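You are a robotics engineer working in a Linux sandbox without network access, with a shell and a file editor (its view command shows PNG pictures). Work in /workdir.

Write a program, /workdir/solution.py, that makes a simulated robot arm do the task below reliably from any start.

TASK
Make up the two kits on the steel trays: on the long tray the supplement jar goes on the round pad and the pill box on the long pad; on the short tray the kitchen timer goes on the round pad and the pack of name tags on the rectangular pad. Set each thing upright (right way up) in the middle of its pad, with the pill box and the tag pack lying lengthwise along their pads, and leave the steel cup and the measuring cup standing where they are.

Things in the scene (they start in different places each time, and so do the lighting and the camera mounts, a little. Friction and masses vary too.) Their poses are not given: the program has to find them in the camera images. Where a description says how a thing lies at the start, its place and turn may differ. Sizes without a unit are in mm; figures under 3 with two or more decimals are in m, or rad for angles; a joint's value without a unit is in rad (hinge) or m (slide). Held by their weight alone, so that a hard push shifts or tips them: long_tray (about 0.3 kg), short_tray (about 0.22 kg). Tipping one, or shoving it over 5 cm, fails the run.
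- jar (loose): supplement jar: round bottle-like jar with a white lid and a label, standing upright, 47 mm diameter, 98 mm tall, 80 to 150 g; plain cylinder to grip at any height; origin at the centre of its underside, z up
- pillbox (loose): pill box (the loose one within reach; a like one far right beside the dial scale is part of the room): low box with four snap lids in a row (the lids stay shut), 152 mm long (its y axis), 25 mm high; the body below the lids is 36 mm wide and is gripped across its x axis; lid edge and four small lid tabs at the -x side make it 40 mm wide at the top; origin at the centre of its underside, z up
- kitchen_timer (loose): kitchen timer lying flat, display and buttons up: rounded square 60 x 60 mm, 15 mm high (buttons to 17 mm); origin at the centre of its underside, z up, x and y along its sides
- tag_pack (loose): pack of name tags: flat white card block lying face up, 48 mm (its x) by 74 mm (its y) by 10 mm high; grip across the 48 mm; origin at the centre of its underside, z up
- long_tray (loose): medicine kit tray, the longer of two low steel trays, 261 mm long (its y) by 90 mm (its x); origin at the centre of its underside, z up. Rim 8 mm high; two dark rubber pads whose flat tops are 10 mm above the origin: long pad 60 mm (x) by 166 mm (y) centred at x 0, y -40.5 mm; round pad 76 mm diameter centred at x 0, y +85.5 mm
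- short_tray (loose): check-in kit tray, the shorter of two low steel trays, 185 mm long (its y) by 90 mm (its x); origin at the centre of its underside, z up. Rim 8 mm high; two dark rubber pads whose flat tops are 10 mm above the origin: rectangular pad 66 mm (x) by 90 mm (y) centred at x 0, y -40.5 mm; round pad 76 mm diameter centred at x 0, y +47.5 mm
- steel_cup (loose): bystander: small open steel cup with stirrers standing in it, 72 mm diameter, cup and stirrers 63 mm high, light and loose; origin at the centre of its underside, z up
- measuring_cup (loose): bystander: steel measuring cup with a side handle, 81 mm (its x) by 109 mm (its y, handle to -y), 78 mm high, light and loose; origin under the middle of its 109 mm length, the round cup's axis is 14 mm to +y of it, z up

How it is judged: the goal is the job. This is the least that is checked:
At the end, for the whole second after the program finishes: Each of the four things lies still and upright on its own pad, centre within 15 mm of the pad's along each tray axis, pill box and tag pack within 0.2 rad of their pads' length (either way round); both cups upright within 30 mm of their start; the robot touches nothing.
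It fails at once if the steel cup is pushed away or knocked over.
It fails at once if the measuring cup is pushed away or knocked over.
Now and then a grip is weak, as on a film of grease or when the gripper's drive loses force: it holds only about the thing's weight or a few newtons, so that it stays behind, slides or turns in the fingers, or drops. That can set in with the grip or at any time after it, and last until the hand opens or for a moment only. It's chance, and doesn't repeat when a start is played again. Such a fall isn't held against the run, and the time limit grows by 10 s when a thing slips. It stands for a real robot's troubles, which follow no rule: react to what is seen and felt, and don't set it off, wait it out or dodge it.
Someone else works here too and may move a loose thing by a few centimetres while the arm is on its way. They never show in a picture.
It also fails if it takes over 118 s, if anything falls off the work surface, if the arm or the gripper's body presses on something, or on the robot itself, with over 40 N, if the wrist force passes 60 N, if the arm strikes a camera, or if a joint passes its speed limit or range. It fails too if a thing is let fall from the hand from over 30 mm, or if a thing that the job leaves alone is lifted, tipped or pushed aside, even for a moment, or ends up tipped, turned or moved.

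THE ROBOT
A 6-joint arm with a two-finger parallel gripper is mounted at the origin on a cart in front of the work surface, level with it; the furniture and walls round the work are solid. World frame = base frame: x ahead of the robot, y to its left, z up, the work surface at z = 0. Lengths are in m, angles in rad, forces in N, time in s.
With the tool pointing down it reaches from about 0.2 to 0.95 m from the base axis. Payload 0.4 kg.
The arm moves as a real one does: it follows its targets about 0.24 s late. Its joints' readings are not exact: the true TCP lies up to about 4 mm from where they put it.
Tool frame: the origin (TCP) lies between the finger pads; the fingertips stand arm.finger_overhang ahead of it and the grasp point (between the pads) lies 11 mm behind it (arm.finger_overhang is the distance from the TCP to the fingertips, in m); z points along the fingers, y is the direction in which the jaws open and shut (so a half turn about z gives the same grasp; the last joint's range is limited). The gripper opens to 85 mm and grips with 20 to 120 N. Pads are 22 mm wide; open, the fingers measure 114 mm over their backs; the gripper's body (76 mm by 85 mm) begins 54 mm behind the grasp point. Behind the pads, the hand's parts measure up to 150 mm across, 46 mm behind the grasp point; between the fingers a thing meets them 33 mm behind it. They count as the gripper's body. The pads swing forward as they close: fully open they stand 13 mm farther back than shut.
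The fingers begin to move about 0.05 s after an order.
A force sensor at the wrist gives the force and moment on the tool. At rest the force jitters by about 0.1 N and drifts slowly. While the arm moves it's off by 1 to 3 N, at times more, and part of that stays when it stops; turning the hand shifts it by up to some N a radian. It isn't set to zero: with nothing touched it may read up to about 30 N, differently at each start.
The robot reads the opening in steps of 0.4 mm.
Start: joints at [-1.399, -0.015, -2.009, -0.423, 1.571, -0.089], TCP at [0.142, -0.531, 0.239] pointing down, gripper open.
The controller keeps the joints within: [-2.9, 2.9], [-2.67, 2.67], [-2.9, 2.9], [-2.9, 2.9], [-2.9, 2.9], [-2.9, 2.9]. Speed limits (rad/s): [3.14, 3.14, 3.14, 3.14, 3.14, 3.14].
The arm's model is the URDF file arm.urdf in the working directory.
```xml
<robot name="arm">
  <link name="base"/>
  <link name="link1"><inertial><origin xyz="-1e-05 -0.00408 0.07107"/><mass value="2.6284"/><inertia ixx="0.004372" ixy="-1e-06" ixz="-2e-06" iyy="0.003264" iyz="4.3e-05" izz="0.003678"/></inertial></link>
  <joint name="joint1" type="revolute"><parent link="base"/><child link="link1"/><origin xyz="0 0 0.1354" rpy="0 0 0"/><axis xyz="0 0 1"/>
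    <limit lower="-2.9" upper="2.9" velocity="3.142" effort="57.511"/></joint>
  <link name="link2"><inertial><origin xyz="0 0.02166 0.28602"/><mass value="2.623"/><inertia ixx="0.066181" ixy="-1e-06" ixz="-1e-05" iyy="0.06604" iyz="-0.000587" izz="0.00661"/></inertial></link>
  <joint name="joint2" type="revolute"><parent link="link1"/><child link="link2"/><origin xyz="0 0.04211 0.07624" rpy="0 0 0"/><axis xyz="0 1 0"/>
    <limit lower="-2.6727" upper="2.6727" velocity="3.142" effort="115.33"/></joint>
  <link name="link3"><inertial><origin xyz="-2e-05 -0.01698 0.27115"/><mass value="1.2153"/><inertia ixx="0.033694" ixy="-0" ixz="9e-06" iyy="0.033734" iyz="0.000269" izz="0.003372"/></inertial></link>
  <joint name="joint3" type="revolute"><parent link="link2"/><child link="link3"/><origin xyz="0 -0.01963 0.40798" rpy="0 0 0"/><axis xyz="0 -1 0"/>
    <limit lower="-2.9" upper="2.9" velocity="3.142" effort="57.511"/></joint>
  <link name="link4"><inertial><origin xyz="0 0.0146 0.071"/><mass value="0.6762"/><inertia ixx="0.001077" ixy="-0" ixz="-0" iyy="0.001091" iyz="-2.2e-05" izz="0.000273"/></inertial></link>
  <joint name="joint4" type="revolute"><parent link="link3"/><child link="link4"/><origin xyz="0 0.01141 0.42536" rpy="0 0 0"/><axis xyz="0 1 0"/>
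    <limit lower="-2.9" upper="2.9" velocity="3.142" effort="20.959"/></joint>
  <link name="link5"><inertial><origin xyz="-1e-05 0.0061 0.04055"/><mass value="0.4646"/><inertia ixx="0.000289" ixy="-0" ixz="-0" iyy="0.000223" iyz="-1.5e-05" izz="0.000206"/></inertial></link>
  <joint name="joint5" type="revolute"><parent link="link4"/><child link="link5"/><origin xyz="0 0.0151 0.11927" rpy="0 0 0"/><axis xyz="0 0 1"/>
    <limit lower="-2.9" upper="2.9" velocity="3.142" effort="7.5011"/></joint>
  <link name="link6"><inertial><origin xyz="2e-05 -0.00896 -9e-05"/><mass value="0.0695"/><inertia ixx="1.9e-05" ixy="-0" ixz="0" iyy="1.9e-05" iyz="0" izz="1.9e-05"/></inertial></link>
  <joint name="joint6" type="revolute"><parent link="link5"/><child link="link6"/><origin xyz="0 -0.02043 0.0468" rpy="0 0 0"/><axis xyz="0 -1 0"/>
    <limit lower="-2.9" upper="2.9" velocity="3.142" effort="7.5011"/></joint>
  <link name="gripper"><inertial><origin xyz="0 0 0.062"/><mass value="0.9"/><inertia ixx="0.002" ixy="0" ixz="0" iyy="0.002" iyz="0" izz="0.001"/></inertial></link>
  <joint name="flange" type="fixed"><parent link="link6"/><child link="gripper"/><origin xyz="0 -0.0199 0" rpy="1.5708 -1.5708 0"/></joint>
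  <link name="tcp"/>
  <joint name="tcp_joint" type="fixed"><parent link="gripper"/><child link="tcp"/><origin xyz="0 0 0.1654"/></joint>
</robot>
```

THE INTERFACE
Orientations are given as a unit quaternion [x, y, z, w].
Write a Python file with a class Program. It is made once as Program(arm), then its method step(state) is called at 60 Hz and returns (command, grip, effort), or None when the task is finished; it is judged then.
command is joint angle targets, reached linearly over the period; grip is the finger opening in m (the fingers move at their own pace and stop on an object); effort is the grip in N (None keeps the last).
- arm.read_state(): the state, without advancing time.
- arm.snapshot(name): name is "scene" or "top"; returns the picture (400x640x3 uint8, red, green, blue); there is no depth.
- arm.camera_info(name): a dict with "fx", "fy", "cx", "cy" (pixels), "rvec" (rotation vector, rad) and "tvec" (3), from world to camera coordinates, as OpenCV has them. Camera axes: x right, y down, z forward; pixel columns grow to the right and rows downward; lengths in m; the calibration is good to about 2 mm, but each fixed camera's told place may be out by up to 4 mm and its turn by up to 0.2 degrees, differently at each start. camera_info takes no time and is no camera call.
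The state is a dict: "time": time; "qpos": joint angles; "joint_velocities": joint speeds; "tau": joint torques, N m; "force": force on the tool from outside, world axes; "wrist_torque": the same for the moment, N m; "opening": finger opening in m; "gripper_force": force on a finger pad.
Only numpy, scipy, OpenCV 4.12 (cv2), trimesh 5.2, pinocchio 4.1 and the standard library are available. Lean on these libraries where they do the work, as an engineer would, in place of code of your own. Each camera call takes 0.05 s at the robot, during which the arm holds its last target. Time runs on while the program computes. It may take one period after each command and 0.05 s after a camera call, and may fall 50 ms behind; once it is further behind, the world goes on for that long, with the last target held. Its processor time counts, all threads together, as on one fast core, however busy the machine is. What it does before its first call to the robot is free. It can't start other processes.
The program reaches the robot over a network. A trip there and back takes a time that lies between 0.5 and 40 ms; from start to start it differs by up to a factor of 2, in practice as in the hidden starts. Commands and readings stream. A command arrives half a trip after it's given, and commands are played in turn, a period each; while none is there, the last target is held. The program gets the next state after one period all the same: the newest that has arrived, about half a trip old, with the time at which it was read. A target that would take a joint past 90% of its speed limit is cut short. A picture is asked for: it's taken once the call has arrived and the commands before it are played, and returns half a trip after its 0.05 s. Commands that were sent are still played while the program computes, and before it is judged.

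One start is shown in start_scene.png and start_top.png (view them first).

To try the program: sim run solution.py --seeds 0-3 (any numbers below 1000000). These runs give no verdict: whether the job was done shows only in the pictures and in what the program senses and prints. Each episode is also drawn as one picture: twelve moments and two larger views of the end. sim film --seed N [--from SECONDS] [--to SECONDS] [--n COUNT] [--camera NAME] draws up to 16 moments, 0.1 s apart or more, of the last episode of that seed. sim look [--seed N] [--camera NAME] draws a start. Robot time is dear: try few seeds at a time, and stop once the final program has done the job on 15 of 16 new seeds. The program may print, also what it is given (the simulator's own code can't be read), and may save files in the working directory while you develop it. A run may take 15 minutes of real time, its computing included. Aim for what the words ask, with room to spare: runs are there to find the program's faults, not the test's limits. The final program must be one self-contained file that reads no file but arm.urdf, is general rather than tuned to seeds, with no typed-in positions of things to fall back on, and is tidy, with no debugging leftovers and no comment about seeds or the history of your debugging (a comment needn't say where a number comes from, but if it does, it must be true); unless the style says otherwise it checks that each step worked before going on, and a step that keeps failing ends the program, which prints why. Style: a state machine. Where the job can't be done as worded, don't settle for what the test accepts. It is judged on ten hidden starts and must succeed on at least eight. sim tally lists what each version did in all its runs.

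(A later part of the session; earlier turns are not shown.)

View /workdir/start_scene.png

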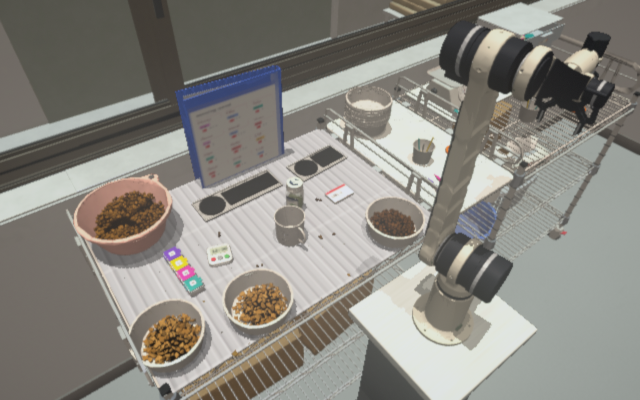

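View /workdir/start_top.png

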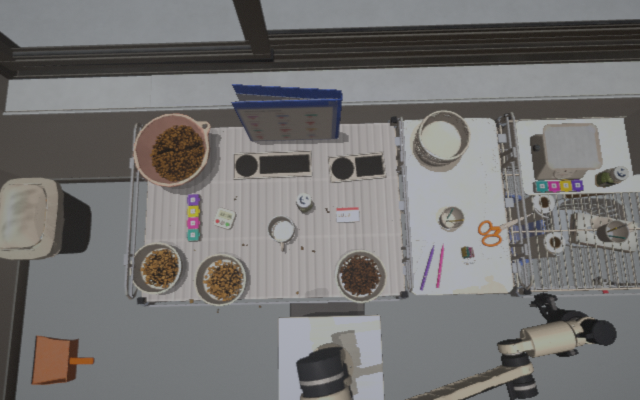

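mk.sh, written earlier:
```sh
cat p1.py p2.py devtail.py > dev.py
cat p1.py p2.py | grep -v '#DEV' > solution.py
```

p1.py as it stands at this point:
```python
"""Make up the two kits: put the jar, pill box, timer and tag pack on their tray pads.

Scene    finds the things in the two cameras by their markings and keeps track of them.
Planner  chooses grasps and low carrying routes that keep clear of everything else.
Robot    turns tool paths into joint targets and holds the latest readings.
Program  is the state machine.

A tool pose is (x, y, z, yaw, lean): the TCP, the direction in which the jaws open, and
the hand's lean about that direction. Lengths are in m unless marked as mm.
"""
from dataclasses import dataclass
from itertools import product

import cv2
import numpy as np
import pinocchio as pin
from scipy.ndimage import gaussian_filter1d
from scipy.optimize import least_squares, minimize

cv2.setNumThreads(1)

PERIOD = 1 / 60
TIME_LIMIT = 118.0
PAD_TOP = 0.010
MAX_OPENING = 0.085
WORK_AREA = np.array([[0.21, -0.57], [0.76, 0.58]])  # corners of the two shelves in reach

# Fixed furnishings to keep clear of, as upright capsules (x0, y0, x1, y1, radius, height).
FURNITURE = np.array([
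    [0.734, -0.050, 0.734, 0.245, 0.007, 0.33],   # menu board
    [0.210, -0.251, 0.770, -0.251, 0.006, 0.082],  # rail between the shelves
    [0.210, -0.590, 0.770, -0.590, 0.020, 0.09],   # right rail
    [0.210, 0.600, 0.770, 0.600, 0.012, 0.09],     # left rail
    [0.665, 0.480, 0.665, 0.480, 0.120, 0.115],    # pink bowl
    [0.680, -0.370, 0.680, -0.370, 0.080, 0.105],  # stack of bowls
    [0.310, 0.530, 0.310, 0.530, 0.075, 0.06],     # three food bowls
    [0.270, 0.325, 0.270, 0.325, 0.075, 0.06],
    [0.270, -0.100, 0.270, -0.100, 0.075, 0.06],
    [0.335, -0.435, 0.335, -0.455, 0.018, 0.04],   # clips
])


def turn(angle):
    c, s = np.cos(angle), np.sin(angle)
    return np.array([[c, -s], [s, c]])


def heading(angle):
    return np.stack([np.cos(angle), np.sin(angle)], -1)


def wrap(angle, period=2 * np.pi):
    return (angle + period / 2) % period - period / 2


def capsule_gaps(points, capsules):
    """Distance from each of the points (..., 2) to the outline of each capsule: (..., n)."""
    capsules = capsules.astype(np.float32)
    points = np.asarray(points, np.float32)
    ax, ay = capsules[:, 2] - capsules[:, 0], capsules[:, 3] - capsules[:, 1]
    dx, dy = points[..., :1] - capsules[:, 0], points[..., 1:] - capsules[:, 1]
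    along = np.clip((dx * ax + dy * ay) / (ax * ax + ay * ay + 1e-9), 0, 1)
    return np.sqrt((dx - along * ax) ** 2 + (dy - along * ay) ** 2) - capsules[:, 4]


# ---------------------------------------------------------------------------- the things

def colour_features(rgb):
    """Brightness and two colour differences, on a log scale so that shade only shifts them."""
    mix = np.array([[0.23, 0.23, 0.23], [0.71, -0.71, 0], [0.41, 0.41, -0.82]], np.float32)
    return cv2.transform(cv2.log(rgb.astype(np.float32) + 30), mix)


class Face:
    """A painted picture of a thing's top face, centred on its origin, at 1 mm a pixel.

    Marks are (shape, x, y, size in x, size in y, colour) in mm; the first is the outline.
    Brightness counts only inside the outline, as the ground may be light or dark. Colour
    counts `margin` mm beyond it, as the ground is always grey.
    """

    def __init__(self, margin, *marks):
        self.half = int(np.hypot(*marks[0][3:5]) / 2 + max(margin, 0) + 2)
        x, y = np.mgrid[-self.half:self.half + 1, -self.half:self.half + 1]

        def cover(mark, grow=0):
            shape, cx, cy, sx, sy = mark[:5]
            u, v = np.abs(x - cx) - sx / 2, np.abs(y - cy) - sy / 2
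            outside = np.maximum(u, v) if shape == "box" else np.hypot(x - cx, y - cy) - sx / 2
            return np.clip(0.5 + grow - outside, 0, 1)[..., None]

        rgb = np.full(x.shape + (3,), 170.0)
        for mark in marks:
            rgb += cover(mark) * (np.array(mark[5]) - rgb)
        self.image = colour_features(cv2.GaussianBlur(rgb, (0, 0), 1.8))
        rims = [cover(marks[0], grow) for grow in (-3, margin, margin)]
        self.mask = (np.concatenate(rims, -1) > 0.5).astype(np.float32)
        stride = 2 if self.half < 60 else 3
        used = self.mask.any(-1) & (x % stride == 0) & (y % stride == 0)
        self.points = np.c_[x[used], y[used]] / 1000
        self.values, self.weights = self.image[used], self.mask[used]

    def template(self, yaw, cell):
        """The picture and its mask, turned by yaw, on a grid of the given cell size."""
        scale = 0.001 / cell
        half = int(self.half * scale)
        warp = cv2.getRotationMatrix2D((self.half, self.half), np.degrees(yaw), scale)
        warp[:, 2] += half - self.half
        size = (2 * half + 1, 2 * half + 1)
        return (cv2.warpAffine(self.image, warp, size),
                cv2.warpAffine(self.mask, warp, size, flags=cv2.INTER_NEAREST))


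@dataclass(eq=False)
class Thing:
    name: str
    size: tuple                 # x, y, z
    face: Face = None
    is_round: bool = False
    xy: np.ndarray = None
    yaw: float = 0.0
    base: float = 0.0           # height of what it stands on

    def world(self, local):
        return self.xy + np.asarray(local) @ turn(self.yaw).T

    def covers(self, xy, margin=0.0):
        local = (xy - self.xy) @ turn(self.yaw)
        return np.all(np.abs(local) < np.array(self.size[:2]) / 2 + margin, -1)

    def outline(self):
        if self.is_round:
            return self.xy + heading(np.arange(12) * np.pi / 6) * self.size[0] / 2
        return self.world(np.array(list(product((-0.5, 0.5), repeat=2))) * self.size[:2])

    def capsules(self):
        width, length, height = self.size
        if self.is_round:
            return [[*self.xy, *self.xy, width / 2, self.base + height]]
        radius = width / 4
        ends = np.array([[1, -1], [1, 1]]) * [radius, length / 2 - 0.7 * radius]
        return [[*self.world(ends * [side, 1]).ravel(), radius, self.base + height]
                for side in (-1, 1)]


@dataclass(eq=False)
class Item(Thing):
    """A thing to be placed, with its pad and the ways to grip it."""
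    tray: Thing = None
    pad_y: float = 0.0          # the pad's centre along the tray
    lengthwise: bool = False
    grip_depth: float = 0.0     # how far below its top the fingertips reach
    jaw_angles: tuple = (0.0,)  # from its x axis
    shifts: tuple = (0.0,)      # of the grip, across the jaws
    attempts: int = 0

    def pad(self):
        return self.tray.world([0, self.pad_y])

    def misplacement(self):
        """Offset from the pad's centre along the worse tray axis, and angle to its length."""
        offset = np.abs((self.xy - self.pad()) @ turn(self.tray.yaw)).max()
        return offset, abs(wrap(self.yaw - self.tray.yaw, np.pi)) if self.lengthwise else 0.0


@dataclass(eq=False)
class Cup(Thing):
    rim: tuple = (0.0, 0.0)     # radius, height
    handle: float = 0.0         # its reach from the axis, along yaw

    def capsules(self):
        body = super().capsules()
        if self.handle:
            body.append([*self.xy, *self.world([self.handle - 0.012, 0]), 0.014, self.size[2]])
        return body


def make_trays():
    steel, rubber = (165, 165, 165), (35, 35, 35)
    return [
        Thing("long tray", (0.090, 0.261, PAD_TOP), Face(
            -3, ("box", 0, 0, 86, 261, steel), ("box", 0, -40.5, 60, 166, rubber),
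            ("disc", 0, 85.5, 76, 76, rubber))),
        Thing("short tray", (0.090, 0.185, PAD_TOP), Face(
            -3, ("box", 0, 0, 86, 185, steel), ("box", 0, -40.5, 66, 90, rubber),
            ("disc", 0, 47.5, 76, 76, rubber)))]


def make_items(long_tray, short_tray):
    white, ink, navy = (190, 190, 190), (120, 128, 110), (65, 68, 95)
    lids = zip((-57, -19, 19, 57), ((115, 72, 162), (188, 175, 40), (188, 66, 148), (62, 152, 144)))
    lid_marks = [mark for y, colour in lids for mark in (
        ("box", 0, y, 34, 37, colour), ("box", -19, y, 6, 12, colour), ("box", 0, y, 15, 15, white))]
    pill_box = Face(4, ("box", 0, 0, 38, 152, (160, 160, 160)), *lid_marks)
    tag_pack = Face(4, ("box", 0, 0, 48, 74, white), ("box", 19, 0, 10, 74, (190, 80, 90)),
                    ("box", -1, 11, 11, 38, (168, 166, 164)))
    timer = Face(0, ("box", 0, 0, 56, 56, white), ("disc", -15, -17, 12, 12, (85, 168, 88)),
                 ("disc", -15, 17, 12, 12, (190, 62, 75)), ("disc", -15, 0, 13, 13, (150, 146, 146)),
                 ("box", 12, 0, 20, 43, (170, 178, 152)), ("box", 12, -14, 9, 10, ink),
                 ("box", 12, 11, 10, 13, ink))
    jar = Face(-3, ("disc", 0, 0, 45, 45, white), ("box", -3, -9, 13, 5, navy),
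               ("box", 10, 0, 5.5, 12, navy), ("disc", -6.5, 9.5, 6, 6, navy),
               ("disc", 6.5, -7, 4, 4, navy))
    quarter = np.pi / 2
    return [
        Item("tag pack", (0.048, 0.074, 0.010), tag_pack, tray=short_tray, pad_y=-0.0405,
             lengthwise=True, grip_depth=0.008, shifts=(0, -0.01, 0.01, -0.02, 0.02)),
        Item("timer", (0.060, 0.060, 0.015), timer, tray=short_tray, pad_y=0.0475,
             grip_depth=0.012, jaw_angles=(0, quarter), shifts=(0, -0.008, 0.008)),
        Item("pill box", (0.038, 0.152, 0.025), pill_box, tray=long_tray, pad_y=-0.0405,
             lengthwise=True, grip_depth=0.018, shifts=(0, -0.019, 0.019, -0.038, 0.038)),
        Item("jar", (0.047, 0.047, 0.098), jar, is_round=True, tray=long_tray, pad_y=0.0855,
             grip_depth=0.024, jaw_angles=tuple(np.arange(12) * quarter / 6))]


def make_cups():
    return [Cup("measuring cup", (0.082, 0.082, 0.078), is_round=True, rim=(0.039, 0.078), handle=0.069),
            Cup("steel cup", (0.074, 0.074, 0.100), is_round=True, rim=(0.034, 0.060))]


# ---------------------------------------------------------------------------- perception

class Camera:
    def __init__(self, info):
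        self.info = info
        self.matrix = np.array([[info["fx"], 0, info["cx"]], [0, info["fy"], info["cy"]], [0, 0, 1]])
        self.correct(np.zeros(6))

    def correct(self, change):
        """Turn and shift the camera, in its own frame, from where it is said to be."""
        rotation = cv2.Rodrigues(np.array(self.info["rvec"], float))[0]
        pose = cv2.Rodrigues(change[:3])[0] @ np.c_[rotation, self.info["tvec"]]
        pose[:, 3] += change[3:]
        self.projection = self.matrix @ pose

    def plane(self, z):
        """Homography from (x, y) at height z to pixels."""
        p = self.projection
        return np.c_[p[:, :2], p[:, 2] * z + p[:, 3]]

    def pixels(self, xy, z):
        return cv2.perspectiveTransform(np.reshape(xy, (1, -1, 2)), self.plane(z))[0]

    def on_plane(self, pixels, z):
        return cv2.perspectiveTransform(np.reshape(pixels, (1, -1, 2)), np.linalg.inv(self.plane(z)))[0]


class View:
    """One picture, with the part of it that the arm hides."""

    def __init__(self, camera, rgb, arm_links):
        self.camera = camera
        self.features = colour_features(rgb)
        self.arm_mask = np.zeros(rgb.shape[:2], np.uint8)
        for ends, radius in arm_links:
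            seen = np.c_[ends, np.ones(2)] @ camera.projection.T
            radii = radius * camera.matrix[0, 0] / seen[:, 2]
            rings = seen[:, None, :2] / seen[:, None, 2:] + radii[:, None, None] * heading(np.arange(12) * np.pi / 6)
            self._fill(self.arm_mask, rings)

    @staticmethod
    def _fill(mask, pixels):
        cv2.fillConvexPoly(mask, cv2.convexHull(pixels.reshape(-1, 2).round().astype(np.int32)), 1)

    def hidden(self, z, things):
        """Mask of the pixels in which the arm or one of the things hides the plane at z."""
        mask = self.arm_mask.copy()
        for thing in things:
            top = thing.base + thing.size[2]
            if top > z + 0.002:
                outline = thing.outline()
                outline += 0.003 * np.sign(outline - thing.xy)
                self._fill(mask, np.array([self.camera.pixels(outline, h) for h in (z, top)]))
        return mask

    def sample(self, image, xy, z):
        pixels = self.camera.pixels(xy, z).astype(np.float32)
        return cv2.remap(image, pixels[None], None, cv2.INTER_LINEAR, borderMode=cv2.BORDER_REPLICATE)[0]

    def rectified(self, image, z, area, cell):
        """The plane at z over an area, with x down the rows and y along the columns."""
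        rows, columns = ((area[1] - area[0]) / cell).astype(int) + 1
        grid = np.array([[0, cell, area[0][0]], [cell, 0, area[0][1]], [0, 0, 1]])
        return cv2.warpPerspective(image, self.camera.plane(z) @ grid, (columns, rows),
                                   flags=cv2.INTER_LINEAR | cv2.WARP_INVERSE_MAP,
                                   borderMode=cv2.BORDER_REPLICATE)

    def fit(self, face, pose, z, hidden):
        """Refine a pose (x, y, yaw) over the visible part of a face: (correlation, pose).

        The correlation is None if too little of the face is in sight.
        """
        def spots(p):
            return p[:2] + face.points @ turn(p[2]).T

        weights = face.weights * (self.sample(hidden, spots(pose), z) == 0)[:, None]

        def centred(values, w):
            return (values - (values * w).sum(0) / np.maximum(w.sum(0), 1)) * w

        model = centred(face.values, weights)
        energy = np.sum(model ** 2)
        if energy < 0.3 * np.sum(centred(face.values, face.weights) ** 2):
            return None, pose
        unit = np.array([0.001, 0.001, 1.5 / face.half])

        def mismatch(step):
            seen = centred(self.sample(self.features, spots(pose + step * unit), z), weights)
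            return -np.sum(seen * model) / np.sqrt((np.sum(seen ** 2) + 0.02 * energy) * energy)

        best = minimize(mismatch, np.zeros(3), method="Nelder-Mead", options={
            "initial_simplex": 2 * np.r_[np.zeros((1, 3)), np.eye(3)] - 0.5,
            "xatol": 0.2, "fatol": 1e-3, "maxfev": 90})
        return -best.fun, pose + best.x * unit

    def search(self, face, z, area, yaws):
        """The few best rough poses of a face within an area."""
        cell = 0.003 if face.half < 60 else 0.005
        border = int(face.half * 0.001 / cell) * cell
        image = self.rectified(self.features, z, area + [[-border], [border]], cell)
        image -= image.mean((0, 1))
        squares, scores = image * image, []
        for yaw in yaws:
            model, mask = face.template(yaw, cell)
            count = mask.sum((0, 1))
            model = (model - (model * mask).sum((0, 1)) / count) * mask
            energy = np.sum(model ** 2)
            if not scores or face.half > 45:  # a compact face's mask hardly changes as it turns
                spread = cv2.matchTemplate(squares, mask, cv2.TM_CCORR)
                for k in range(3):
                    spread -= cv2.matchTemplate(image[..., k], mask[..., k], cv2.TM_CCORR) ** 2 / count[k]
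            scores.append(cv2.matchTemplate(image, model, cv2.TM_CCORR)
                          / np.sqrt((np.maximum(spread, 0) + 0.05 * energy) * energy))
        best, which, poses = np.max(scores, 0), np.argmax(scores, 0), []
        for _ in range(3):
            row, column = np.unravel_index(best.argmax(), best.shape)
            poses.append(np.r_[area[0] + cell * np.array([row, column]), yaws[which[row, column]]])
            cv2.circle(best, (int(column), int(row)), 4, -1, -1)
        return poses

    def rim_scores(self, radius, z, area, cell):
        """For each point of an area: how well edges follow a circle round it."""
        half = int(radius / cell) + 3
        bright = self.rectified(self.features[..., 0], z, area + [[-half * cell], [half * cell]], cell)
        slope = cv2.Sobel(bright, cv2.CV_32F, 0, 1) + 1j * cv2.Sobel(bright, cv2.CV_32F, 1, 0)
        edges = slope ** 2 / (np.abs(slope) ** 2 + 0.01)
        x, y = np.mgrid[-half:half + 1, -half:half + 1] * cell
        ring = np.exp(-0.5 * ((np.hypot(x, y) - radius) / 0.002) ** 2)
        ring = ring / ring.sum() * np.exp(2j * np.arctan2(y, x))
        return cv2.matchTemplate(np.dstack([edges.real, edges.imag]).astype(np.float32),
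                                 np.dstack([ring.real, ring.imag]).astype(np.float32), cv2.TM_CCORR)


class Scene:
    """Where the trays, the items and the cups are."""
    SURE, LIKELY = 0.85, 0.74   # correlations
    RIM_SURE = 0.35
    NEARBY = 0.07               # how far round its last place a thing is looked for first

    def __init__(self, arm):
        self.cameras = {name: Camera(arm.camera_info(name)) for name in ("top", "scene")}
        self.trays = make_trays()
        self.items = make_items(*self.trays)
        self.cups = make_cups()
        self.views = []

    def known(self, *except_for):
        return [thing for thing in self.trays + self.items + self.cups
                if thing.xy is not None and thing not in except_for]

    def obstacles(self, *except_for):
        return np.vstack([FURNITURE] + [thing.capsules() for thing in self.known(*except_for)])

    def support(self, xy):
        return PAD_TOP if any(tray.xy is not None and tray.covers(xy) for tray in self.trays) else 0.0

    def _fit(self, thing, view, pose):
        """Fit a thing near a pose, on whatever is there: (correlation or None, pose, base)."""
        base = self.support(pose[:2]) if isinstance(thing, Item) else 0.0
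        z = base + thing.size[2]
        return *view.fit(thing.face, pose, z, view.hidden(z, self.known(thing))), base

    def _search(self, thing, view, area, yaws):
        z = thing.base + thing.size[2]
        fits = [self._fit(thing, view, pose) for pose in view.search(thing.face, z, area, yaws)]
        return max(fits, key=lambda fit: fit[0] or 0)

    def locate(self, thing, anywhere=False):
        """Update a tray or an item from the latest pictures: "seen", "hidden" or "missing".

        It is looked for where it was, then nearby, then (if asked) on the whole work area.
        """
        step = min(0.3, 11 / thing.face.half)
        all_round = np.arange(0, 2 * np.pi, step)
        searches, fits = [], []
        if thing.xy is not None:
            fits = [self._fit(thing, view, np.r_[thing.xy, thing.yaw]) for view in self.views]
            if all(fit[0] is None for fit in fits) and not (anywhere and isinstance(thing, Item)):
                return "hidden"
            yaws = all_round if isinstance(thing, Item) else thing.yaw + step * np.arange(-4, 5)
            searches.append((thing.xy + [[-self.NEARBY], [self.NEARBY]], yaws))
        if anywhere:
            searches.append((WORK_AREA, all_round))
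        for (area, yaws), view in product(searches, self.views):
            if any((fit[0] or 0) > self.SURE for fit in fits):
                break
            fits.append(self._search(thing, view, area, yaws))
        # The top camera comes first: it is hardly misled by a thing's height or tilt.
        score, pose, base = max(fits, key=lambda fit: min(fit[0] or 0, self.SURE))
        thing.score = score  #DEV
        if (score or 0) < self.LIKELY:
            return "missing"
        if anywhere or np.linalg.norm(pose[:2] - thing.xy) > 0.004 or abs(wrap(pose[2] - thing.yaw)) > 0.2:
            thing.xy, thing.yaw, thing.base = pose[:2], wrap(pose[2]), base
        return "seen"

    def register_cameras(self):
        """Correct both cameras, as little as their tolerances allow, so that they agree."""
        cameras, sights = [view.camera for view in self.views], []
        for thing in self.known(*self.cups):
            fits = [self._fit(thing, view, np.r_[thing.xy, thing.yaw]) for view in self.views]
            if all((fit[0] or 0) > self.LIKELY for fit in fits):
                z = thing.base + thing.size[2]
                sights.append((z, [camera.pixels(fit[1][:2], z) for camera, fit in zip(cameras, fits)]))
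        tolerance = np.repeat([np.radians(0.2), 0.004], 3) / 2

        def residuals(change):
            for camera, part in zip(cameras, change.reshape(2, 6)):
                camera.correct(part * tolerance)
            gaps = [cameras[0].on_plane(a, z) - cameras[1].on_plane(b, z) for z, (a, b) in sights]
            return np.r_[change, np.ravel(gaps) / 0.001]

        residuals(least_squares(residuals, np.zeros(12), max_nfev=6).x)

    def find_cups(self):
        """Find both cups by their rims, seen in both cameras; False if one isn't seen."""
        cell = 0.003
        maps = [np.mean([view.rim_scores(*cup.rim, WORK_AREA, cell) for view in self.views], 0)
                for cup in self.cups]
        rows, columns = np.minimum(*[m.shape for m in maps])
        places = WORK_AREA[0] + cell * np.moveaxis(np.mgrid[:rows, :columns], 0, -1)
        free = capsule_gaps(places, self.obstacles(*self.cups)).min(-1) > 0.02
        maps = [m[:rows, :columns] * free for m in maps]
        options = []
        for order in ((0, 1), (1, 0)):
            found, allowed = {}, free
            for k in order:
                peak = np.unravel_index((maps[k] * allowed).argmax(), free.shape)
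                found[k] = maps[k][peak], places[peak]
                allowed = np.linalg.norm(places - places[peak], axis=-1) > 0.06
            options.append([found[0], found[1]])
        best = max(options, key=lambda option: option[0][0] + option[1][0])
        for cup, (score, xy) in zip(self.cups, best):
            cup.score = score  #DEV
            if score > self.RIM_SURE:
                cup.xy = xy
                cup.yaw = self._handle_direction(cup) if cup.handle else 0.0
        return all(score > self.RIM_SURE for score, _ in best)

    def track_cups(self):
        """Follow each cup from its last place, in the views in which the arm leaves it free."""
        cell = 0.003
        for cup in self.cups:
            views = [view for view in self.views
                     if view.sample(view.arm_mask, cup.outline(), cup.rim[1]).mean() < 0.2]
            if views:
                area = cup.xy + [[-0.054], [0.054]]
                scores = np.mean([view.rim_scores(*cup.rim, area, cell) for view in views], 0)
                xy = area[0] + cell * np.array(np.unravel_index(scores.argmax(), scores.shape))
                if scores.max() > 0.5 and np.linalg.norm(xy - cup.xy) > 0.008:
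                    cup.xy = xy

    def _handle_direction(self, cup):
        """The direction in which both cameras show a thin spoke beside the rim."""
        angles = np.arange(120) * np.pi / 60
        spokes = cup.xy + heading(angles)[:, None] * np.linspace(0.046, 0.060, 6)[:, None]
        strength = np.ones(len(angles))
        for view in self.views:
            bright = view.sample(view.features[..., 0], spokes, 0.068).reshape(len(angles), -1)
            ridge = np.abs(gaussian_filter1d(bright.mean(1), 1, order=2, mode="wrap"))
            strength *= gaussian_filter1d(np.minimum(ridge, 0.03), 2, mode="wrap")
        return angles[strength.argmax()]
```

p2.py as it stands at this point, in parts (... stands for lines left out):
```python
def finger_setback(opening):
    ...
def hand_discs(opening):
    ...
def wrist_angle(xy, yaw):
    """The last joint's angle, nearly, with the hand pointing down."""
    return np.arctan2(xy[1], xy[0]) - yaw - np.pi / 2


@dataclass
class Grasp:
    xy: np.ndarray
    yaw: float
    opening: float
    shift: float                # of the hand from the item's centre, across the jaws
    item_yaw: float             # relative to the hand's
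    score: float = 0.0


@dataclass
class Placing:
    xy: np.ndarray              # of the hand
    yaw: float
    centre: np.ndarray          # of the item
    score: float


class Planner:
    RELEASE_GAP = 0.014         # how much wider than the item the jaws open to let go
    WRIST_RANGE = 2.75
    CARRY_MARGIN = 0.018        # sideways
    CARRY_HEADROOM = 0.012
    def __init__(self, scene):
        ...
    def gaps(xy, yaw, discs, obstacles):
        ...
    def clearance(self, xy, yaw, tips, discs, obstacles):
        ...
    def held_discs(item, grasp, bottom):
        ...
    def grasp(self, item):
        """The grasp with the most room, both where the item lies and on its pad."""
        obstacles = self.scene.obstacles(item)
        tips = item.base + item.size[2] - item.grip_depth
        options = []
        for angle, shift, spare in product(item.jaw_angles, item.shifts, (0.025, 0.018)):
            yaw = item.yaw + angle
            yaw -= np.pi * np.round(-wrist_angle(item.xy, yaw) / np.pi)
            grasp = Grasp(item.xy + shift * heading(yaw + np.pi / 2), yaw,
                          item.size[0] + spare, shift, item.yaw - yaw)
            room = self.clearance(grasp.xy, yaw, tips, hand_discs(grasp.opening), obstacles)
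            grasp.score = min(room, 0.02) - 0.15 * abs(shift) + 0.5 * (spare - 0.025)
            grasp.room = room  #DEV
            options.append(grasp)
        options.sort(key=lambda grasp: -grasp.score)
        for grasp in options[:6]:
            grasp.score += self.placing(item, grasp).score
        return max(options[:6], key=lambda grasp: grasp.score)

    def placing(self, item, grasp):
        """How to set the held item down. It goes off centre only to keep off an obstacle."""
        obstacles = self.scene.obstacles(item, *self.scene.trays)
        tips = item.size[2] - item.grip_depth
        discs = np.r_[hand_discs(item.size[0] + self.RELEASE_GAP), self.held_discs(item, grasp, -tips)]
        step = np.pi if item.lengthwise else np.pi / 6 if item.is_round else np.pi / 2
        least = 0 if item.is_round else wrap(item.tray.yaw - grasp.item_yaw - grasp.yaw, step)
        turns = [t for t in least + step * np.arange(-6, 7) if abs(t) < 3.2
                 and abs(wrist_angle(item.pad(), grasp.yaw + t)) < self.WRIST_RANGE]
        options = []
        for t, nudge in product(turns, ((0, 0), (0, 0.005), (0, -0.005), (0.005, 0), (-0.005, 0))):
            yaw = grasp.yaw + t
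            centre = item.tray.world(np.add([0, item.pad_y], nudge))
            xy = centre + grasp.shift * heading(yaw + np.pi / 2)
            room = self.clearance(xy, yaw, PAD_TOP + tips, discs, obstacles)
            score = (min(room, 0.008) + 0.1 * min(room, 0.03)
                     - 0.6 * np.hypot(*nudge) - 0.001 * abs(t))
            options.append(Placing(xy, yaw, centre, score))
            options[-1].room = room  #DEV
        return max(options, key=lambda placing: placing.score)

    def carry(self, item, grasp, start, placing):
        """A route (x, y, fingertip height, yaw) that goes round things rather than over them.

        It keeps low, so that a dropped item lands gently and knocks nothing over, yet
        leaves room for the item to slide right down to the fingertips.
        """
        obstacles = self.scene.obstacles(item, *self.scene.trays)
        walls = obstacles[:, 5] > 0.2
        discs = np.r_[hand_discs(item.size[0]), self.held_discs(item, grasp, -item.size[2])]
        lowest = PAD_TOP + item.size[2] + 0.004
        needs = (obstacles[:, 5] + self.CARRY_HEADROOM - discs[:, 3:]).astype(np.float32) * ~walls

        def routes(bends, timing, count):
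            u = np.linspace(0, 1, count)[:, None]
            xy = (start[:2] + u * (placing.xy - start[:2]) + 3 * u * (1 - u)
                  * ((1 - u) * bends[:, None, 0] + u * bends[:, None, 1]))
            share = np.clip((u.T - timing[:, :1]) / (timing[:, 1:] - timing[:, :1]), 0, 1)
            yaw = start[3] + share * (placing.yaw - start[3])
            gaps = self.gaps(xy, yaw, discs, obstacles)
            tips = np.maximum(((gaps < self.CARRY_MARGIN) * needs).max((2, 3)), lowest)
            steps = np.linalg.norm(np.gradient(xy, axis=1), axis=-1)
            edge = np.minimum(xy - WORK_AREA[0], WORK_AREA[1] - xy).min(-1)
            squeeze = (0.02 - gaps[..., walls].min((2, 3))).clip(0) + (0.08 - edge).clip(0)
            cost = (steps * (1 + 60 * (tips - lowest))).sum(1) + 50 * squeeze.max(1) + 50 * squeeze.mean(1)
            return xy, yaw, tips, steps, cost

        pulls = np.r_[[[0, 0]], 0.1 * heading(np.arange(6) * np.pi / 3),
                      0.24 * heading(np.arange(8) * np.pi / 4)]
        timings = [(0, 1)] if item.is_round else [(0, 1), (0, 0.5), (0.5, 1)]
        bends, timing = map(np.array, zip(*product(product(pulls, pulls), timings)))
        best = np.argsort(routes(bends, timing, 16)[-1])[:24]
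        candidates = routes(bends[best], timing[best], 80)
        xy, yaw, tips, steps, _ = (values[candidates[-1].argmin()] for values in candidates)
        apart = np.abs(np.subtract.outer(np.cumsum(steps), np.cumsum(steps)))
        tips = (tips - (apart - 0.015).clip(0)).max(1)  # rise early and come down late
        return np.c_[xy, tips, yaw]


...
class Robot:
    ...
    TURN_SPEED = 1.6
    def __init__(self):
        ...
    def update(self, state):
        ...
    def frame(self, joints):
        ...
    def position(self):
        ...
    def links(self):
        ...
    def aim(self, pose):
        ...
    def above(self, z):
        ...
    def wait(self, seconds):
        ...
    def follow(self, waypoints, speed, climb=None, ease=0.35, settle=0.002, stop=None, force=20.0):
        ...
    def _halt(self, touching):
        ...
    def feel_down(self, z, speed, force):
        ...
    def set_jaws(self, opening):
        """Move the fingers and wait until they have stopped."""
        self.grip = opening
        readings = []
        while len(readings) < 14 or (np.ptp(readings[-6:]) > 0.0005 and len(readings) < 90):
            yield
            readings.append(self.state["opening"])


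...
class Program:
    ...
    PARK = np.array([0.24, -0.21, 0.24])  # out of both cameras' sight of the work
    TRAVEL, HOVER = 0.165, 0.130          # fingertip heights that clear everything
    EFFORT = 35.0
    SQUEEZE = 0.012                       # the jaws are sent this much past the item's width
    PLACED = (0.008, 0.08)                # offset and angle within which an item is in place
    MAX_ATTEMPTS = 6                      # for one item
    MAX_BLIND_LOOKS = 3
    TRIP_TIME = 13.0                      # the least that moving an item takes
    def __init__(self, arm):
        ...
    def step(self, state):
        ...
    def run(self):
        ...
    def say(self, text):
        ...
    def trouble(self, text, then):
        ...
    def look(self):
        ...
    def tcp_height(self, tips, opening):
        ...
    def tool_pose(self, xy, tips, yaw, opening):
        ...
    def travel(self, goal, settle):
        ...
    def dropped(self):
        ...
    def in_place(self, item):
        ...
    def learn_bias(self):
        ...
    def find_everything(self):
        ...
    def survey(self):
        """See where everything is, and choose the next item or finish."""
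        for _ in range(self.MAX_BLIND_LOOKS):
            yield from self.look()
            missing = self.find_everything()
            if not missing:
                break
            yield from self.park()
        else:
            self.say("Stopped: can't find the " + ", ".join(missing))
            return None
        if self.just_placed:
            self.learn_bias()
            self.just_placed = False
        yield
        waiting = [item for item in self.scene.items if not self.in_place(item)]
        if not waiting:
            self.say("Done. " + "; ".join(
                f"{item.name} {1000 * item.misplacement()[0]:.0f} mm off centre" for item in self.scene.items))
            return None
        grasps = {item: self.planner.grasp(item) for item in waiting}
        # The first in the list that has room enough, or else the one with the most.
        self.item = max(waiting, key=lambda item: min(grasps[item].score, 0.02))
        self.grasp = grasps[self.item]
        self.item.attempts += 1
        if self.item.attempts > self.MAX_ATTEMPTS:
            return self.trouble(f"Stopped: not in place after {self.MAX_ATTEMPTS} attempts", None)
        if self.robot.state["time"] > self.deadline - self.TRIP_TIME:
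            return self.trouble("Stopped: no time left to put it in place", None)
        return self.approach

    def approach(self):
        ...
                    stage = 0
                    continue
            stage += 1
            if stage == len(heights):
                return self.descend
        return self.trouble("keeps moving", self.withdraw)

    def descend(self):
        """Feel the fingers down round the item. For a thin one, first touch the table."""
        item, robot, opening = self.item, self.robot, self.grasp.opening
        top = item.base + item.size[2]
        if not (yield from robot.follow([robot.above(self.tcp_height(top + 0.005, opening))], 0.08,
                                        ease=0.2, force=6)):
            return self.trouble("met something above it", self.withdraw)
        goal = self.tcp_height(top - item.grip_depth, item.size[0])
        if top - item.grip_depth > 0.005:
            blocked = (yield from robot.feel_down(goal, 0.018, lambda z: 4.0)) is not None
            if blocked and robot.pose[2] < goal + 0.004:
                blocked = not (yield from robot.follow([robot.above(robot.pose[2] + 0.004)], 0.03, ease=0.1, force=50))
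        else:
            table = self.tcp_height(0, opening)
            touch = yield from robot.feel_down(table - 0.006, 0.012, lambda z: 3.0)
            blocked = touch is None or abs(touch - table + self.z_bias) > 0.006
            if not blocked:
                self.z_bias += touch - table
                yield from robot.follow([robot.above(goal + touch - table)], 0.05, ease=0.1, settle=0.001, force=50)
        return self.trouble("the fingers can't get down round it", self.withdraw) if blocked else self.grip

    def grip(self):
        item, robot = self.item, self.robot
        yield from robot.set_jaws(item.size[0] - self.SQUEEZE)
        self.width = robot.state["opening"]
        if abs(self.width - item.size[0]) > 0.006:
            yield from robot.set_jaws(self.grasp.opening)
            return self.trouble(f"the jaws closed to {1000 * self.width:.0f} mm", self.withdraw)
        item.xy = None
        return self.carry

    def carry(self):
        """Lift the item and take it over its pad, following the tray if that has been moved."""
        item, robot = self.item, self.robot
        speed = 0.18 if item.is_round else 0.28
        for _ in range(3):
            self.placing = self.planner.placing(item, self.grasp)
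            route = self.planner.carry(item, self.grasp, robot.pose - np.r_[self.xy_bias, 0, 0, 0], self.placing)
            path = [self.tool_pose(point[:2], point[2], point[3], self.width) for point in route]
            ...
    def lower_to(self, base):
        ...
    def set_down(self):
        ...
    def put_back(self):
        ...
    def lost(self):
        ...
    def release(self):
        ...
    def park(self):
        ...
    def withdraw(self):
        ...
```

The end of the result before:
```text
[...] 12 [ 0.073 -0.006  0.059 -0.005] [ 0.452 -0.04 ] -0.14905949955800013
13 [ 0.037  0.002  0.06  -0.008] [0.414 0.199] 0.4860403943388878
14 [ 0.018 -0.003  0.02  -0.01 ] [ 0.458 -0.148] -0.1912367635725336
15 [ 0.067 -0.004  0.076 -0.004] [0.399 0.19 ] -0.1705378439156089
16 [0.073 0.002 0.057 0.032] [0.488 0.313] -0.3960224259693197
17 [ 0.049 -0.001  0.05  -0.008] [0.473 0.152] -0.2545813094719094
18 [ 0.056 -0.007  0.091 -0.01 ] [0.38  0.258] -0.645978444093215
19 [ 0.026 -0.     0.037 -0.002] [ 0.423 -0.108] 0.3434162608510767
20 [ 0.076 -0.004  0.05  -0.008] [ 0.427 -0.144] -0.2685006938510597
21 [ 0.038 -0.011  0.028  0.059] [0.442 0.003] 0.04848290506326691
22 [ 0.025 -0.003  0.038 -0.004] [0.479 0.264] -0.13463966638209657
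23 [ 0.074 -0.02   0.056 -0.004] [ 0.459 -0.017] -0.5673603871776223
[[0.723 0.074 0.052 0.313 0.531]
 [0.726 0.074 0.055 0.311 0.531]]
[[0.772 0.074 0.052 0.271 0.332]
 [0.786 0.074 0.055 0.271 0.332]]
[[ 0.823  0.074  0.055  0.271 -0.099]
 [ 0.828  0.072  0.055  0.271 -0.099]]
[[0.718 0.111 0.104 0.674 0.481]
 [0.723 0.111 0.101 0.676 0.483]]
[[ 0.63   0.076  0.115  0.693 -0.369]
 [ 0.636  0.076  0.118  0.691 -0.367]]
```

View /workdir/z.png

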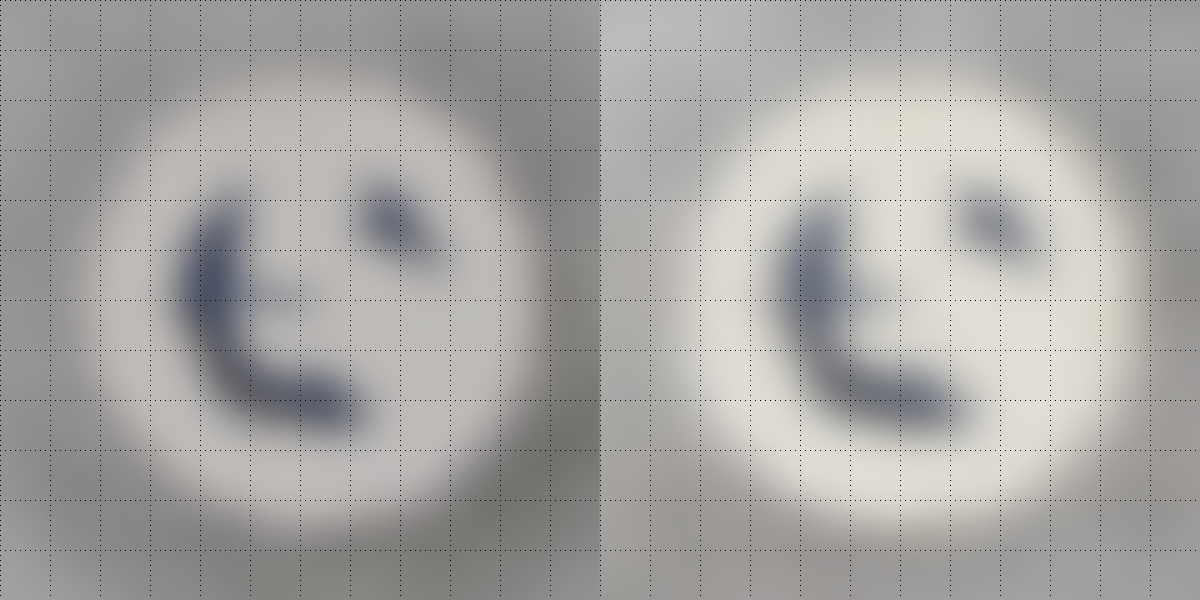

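```bash
cd /workdir; cat > ed.py <<'E'
def edit(f,*pairs):
    s=open(f).read()
    for a,b in pairs:
        assert s.count(a)==1,(s.count(a),a)
        s=s.replace(a,b)
    open(f,'w').write(s)
def between(f,a,b,new):
    s=open(f).read(); i=s.index(a); j=s.index(b,i); open(f,'w').write(s[:i]+new+s[j:])
E
python - <<'E'
from ed import *
between('p1.py','    [0.665, 0.480','    [0.335','''    [0.675, 0.482, 0.675, 0.482, 0.116, 0.11],     # pink bowl
    [0.692, -0.368, 0.692, -0.368, 0.079, 0.12],   # stack of bowls
    [0.312, 0.531, 0.312, 0.531, 0.076, 0.056],    # three food bowls
    [0.271, 0.332, 0.271, 0.332, 0.076, 0.056],
    [0.271, -0.099, 0.271, -0.099, 0.076, 0.056],
''')
between('p1.py','    jar = Face(-3','    quarter =','''    logo = ((-7, -9, 4), (-3, -10, 6), (1, -9.7, 6), (5, -8.7, 5), (8.5, -6.5, 5), (10, -2, 6),
            (11, 1.5, 4), (0, -4, 2.5), (-8, 8, 6))
    jar = Face(-3, ("disc", 0, 0, 45, 45, white), *[("disc", x, y, d, d, navy) for x, y, d in logo])
''')
edit('p1.py',
("grip_depth=0.008, shifts=(0, -0.01, 0.01, -0.02, 0.02)),","grip_depth=0.008, jaw_angles=(0, quarter),\n             shifts=(0, -0.008, 0.008, -0.016, 0.016), stripe=0.019),"),
("    attempts: int = 0\n","    stripe: float = 0.0         # x of a marking that looks the same after a half turn\n    attempts: int = 0\n"),
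("    def pad(self):",'''    def span(self, angle):
        """Its size along a direction that is turned by `angle` from its x axis."""
        return self.size[int(abs(np.sin(angle)) > 0.7)]

    def pad(self):'''),
("""        return max(fits, key=lambda fit: fit[0] or 0)
""",'''        best = max(fits, key=lambda fit: fit[0] or 0)
        if isinstance(thing, Item) and thing.stripe:
            x, y, yaw = best[1]
            turned = np.r_[[x, y] + 2 * thing.stripe * heading(yaw), yaw + np.pi]
            if self._lettering(thing, view, turned) > self._lettering(thing, view, best[1]):
                best = self._fit(thing, view, turned)
        return best

    def _lettering(self, thing, view, pose):
        """How much darker the tag's lettering is than the blank card on both sides of it."""
        z = self.support(pose[:2]) + thing.size[2]
        grid = np.moveaxis(np.mgrid[-16:11:2, -8:31:2], 0, -1) / 1000
        spots = pose[:2] + grid @ turn(pose[2]).T
        if view.sample(view.hidden(z, self.known(thing)), spots, z).any():
            return 0.01  # can't tell: between what lettering and a blank surface give
        rows = view.sample(view.features[..., 0], spots, z).reshape(grid.shape[:2]).mean(1)
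        return min(rows[:3].mean(), rows[-2:].mean()) - rows[5:11].mean()
'''))
s=open('p2.py').read()
edit('p2.py',
("    opening: float\n    shift","    width: float                # of the item between the jaws\n    opening: float\n    shift"),
("    score: float = 0.0\n","    room: float = 0.0           # sideways clearance of the hand\n    score: float = 0.0\n"),
("""            grasp = Grasp(item.xy + shift * heading(yaw + np.pi / 2), yaw,
                          item.size[0] + spare, shift, item.yaw - yaw)
            room = self.clearance(grasp.xy, yaw, tips, hand_discs(grasp.opening), obstacles)
            grasp.score = min(room, 0.02) - 0.15 * abs(shift) + 0.5 * (spare - 0.025)
            grasp.room = room  #DEV
""","""            width = item.span(angle)
            grasp = Grasp(item.xy + shift * heading(yaw + np.pi / 2), yaw, width,
                          min(width + spare, MAX_OPENING), shift, item.yaw - yaw)
            grasp.room = self.clearance(grasp.xy, yaw, tips, hand_discs(grasp.opening), obstacles)
            grasp.score = min(grasp.room, 0.02) - 0.2 * abs(shift) + 0.55 * (grasp.opening - width - 0.025)
"""),
("        discs = np.r_[hand_discs(item.size[0] + self.RELEASE_GAP), self","        opening = min(grasp.width + self.RELEASE_GAP, MAX_OPENING)\n        discs = np.r_[hand_discs(opening), self"),
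("hand_discs(item.size[0]), self","hand_discs(grasp.width), self"),
("CARRY_MARGIN = 0.018        # sideways","CARRY_MARGIN = (0.009, 0.018)  # sideways: at the ends, where the hand is slow, and between"),
("            tips = np.maximum(((gaps < self.CARRY_MARGIN) * needs)","""            to_end = np.minimum(*[np.linalg.norm(xy - end, axis=-1) for end in (start[:2], placing.xy)])
            margin = np.interp(to_end, (0, 0.08), self.CARRY_MARGIN)[..., None, None]
            tips = np.maximum(((gaps < margin) * needs)"""),
("        self.grip = opening\n","        self.grip = min(opening, MAX_OPENING)\n"),
("robot.set_jaws(item.size[0] - self.SQUEEZE)","robot.set_jaws(self.grasp.width - self.SQUEEZE)"),
("abs(self.width - item.size[0])","abs(self.width - self.grasp.width)"),
("        if self.robot.state[\"time\"] > self.deadline","        if self.grasp.room < -0.004:\n            return self.trouble(\"Stopped: no room for the hand beside it\", None)\n        if self.robot.state[\"time\"] > self.deadline"),
)
between('p2.py','    def descend(self):','    def grip(self):','''    def descend(self):
        """Feel the fingers down round the item; if one lands on it, try a little to each side."""
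        item, robot, grasp = self.item, self.robot, self.grasp
        for side in (0, 0.005, -0.005):
            aside = side * heading(grasp.yaw)
            ready = self.tool_pose(grasp.xy + aside, item.base + item.size[2] + 0.005, grasp.yaw, grasp.opening)
            path = [robot.above(ready[2]), ready] if side else [ready]
            if not (yield from robot.follow(path, 0.03, climb=0.08, ease=0.2, force=45 if side else 6)):
                return self.trouble("met something above it", self.withdraw)
            if (yield from self.reach_round()):
                self.xy_bias = self.xy_bias + aside / 2
                return self.grip
            if grasp.room < 0.007:
                break
        return self.trouble("the fingers can't get down round it", self.withdraw)

    def reach_round(self):
        """Creep down to the gripping height; False if something is in the way.

        For a thin item on the table, that height is measured by touching the table.
        """
        item, robot, grasp = self.item, self.robot, self.grasp
        tips = item.base + item.size[2] - item.grip_depth
        goal, table = self.tcp_height(tips, grasp.width), self.tcp_height(0, grasp.opening)
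        if tips > 0.005:
            return (yield from robot.feel_down(goal, 0.018, lambda z: 4.0)) is None
        touch = yield from robot.feel_down(table - 0.006, 0.012, lambda z: 3.0)
        if touch is None or abs(touch - table + self.z_bias) > 0.006:
            return False
        self.z_bias += touch - table
        return (yield from robot.follow([robot.above(goal + touch - table)], 0.05, ease=0.1,
                                        settle=0.001, force=45))

''')
E
sh mk.sh; python t2.py | cut -c1-4,18-; time sim run dev.py --seeds 0-1
```

```text
00 f | tag r 19 s  0 p 23 z 14 q-1.3 -1.2 | tim r 47 s  0 p 13 z 32 q-1.2 -1.1 | pil r 59 s  0 p 19 z 94 q-1.0 -1.9 | jar r 70 s  0 p 24 z 14 q-1.2 -1.3 0.02 0.01
01 f | tag r 47 s  0 p 31 z 14 q-1.2 -1.8 | tim r 20 s  0 p 13 z 14 q-1.6 -1.7 | pil r 22 s  0 p 36 z 90 q 0.7 -1.2 | jar r 80 s  0 p 24 z 47 q 1.3  2.1 0.02 0.01
02 f | tag r 29 s  0 p 68 z 14 q-1.5 -1.6 | tim r 45 s  0 p 18 z 14 q-0.1 -1.5 | pil r 39 s  0 p 42 z 14 q 0.9  2.0 | jar r 34 s  0 p 24 z 47 q 1.1  1.5 0.02 0.01
03 f | tag r 19 s  0 p 72 z 14 q-0.4 -1.2 | tim r 61 s  0 p 13 z 14 q-0.9 -1.0 | pil r 20 s  0 p 47 z 94 q-0.8 -1.8 | jar r 26 s  0 p 24 z 14 q 0.6  0.7 0.02 0.02
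04 f | tag r 41 s  0 p 43 z 14 q 1.3  1.6 | tim r 39 s  0 p 18 z 14 q-0.2 -1.4 | pil r 79 s  0 p 28 z132 q-0.4  2.0 | jar r 72 s  0 p 24 z 14 q-1.3 -1.4 0.02 0.01
05 f | tag r 42 s  0 p 51 z 20 q 1.3  2.0 | tim r 25 s  0 p 13 z 14 q-0.9 -1.0 | pil r 69 s  0 p 49 z 94 q-0.5  1.5 | jar r 22 s  0 p 24 z 14 q 0.3 -0.3 0.02 0.01
06 f | tag r 19 s  0 p 50 z 17 q-1.0 -1.6 | tim r 40 s  0 p 18 z 14 q 0.7  1.6 | pil r 64 s  0 p 31 z 94 q-0.7 -1.2 | jar r 99 s  0 p 24 z 14 q-1.1 -0.4 0.02 0.01
07 f | tag r 20 s -8 p 77 z 14 q-0.8 -1.4 | tim r 29 s  0 p 18 z 32 q-0.9 -1.2 | jar r 75 s  0 p 57 z 14 q-0.4 -0.5 | pil r  9 s  0 p 24 z 94 q-0.7 -1.5 0.01 0.08
08 f | tag r 44 s  0 p 13 z 14 q-1.2 -1.5 | tim r 23 s -8 p 18 z 14 q 0.9  1.8 | pil r 59 s  0 p 28 z 94 q-0.6  1.3 | jar r 79 s  0 p 24 z 14 q 0.4  0.7 0.02 0.01
09 f | tag r 38 s  0 p 82 z 14 q 1.5  1.5 | tim r 66 s  0 p 13 z 14 q-1.2 -1.5 | pil r 24 s  0 p 20 z 14 q 0.6  1.7 | jar r 28 s  0 p 24 z 14 q-0.6  0.3 0.02 0.01
10 f | tag r 34 s  0 p 54 z 14 q-0.6 -1.9 | tim r 34 s  0 p 13 z 14 q-1.2 -1.7 | pil r 61 s  0 p 24 z 14 q 0.6 -1.2 | jar r 99 s  0 p 24 z 14 q 0.6  0.6 0.02 0.01
11 f | tag r 60 s  0 p 23 z 14 q 1.5  1.5 | tim r 24 s -8 p 13 z 14 q-1.1 -1.5 | pil r 67 s  0 p 39 z 94 q-0.3  1.9 | jar r 64 s  0 p 24 z 14 q-0.1  0.2 0.02 0.01
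12 f | tag r 26 s  0 p 51 z 14 q-1.5 -1.3 | tim r 36 s  0 p 13 z 32 q-0.8 -1.2 | pil r 29 s 19 p 81 z 90 q 0.4 -1.8 | jar r 33 s  0 p 24 z 14 q-0.5 -0.0 0.02 0.01
13 f | tag r 21 s  0 p 67 z 14 q 1.5  2.1 | tim r 83 s  0 p 13 z 32 q-1.4 -1.0 | pil r 17 s-19 p 64 z 94 q-0.8 -1.6 | jar r 23 s  0 p 24 z 14 q-1.1 -0.7 0.02 0.01
14 f | tag r 46 s  0 p 30 z 14 q 1.4  1.4 | tim r 49 s  0 p 13 z 14 q-0.9 -1.6 | pil r 80 s  0 p 34 z 14 q 0.6 -1.2 | jar r 78 s  0 p 24 z 14 q 0.6  1.0 0.02 0.01
15 f | tag r 35 s  0 p 31 z 14 q-1.0 -1.0 | jar r 89 s  0 p 68 z 14 q-0.1  0.2 | tim r 50 s  0 p 18 z 32 q 0.1 -0.9 | pil r 18 s-38 p 24 z 90 q 0.8 -1.7 0.01 0.06
16 f | tag r 25 s  0 p 58 z 14 q-0.6 -1.4 | tim r 24 s  8 p 18 z 32 q-0.5 -1.2 | pil r 53 s  0 p 39 z 37 q 0.6 -1.6 | jar r 53 s  0 p 24 z 14 q-1.5 -1.6 0.02 0.01
17 f | tag r 43 s  0 p 66 z 14 q-1.0 -1.8 | tim r 55 s  0 p 18 z 14 q-0.2 -1.6 | jar r 22 s  0 p 51 z 14 q-1.2 -0.4 | pil r 16 s 38 p 19 z 90 q 0.5 -1.2 0.01 0.06
18 f | tim r 34 s  0 p 69 z 14 q-1.3 -1.1 | pil r 58 s  0 p 10 z 94 q-0.9 -1.6 | jar r 99 s  0 p 24 z 14 q-1.4 -1.7 | tag r 18 s  8 p -0 z 27 q 1.2  0.3 0.00 0.05
19 f | tag r 21 s 16 p 42 z 14 q 0.9  1.6 | tim r 19 s  0 p 13 z 14 q-1.4 -1.4 | pil r 76 s  0 p  5 z 94 q-0.9 -1.8 | jar r 40 s  0 p 20 z 14 q 0.3 -0.3 0.02 0.01
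20 f | tag r 16 s  0 p 67 z 14 q 1.5  1.6 | jar r 99 s  0 p 28 z 14 q 0.8  0.7 | tim r 11 s -8 p 18 z 32 q 0.0 -1.5 | pil r 41 s  0 p  1 z 94 q 0.8  1.3 0.01 0.10
21 f | tag r 60 s  0 p 60 z 14 q 1.5  1.6 | tim r 20 s  0 p 11 z 14 q-0.7 -1.4 | pil r 78 s  0 p 44 z 94 q-0.9 -1.1 | jar r 51 s  0 p 24 z 14 q 0.5  1.3 0.03 0.02
22 f | tag r 49 s  0 p 19 z 14 q-0.9 -1.4 | tim r 21 s  0 p 13 z 32 q-1.4 -1.3 | pil r 39 s  0 p 20 z 49 q 0.8  1.4 | jar r 99 s  0 p 24 z 14 q 1.2  1.0 0.02 0.01
23 f | tag r 53 s  0 p 55 z 14 q-1.0 -1.7 | tim r 22 s  0 p  7 z 14 q-1.1 -1.5 | pil r 88 s  0 p 41 z 14 q 0.6 -1.2 | jar r 99 s  0 p 24 z 14 q 0.9  0.9 0.02 0.01
[ 0.3057804  0.23859453 -2.88076724  0.        ] [-0.0001061  -0.00131891 -0.00301795 -0.00572697  0.00028208 -0.00010651]
seed 0: ran (31.97 s, 5.78 s of it while the program computed)
  peaks (forces smoothed over 0.04 s; joint_speed as a share of its limit): {'wrist_N': 2.12, 'joint_speed': 0.36}
  printed:
    tag 214088
         surv 3.6
        t=3.6 sc 0.98 0.97 0.97 0.95 0.97 0.94 0.66 0.73 bias [0. 0.] 0.0 [] -> tag pack
       6.3 s  moved: tag pack
       7.5 s  tag pack: no longer where it was
         appr 3.9(0.71) with 1.5 surv 0.2
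        t=9.2 sc 0.98 0.97 0.97 0.95 0.97 0.94 0.66 0.73 bias [0. 0.] 0.0 [] -> tag pack
      10.6 s  moved: tag pack
      11.8 s  tag pack: no longer where it was
         appr 2.6(0.71) with 1.5 surv 0.2
        t=13.4 sc 0.98 0.97 0.97 0.95 0.97 0.94 0.66 0.73 bias [0. 0.] 0.0 [] -> tag pack
      14.9 s  moved: tag pack
      16.1 s  tag pack: no longer where it was
         appr 2.6(0.71) with 1.5 surv 0.2
        t=17.7 sc 0.98 0.97 0.97 0.95 0.97 0.94 0.66 0.73 bias [0. 0.] 0.0 [] -> tag pack
      19.2 s  moved: tag pack
      20.4 s  tag pack: no longer where it was
         appr 2.6(0.71) with 1.4 surv 0.2
        t=22.0 sc 0.98 0.97 0.97 0.95 0.97 0.94 0.66 0.73 bias [0. 0.] 0.0 [] -> tag pack
      23.5 s  moved: tag pack
      24.6 s  tag pack: no longer where it was
         appr 2.6(0.71) with 1.4 surv 0.2
        t=26.3 sc 0.98 0.97 0.97 0.95 0.97 0.94 0.66 0.73 bias [0. 0.] 0.0 [] -> tag pack
      27.8 s  moved: tag pack
      28.9 s  tag pack: no longer where it was
      30.6 s  tag pack: Stopped: not in place after 6 attempts
         appr 2.6(0.71) with 1.4 surv 0.2
        t=30.6 sc 0.98 0.97 0.97 0.95 0.97 0.94 0.66 0.73 bias [0. 0.] 0.0 [] -> tag pack
seed 1: ran (37.89 s, 4.33 s of it while the program computed)
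  peaks (forces smoothed over 0.04 s; joint_speed as a share of its limit): {'wrist_N': 15.63, 'joint_speed': 0.4}
  printed:
    tag 125654
         surv 3.7
        t=3.8 sc 0.98 0.97 0.97 0.96 0.97 0.94 0.76 0.75 bias [0. 0.] 0.0 [] -> tag pack
         appr 4.7(0.82) desc 3.2 grip 0.3(w46.7 F37 room21 sh0) carr 2.3 set_ 1.4(dz0.3 room23) rele 0.2 with 2.6 surv 0.2
        t=18.8 sc 0.98 0.97 0.97 0.96 0.97 0.94 0.76 0.75 bias [-1.3  0. ] 1.4 [([1.0, 0.3], 0.0)] -> timer
      20.2 s  timer: no longer where it was
         appr 1.4(0.68) with 1.3 surv 0.2
        t=21.8 sc 0.98 0.97 0.97 0.96 0.97 0.94 0.76 0.75 bias [-1.3  0. ] 1.4 [([1.3, 0.5], 0.01)] -> timer
      23.2 s  timer: no longer where it was
         appr 1.4(0.68) with 1.3 surv 0.2
        t=24.7 sc 0.98 0.97 0.97 0.96 0.97 0.94 0.76 0.75 bias [-1.3  0. ] 1.4 [([1.3, 0.4], 0.01)] -> timer
      26.1 s  timer: no longer where it was
         appr 1.4(0.68) with 1.3 surv 0.2
        t=27.7 sc 0.98 0.97 0.97 0.96 0.97 0.94 0.76 0.75 bias [-1.3  0. ] 1.4 [([1.1, 0.4], 0.01)] -> timer
      29.1 s  timer: no longer where it was
         appr 1.4(0.68) with 1.3 surv 0.2
        t=30.6 sc 0.98 0.97 0.97 0.96 0.97 0.94 0.76 0.75 bias [-1.3  0. ] 1.4 [([1.2, 0.6], 0.01)] -> timer
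      32.0 s  timer: no longer where it was
         appr 1.4(0.68) with 1.3 surv 0.2
        t=33.6 sc 0.98 0.97 0.97 0.96 0.97 0.94 0.76 0.75 bias [-1.3  0. ] 1.4 [([1.2, 0.6], 0.01)] -> timer
      35.0 s  timer: no longer where it was
      36.5 s  timer: Stopped: not in place after 6 attempts
         appr 1.4(0.68) with 1.3 surv 0.2
        t=36.5 sc 0.98 0.97 0.97 0.96 0.97 0.94 0.76 0.75 bias [-1.3  0. ] 1.4 [([1.2, 0.7], 0.0)] -> timer
seed 0 drawn, picture: /workdir/pics/film_27_0.png
seed 1 drawn, picture: /workdir/pics/film_27_1.png
2 run

real	1m9.847s
user	0m0.033s
sys	0m0.014s
```

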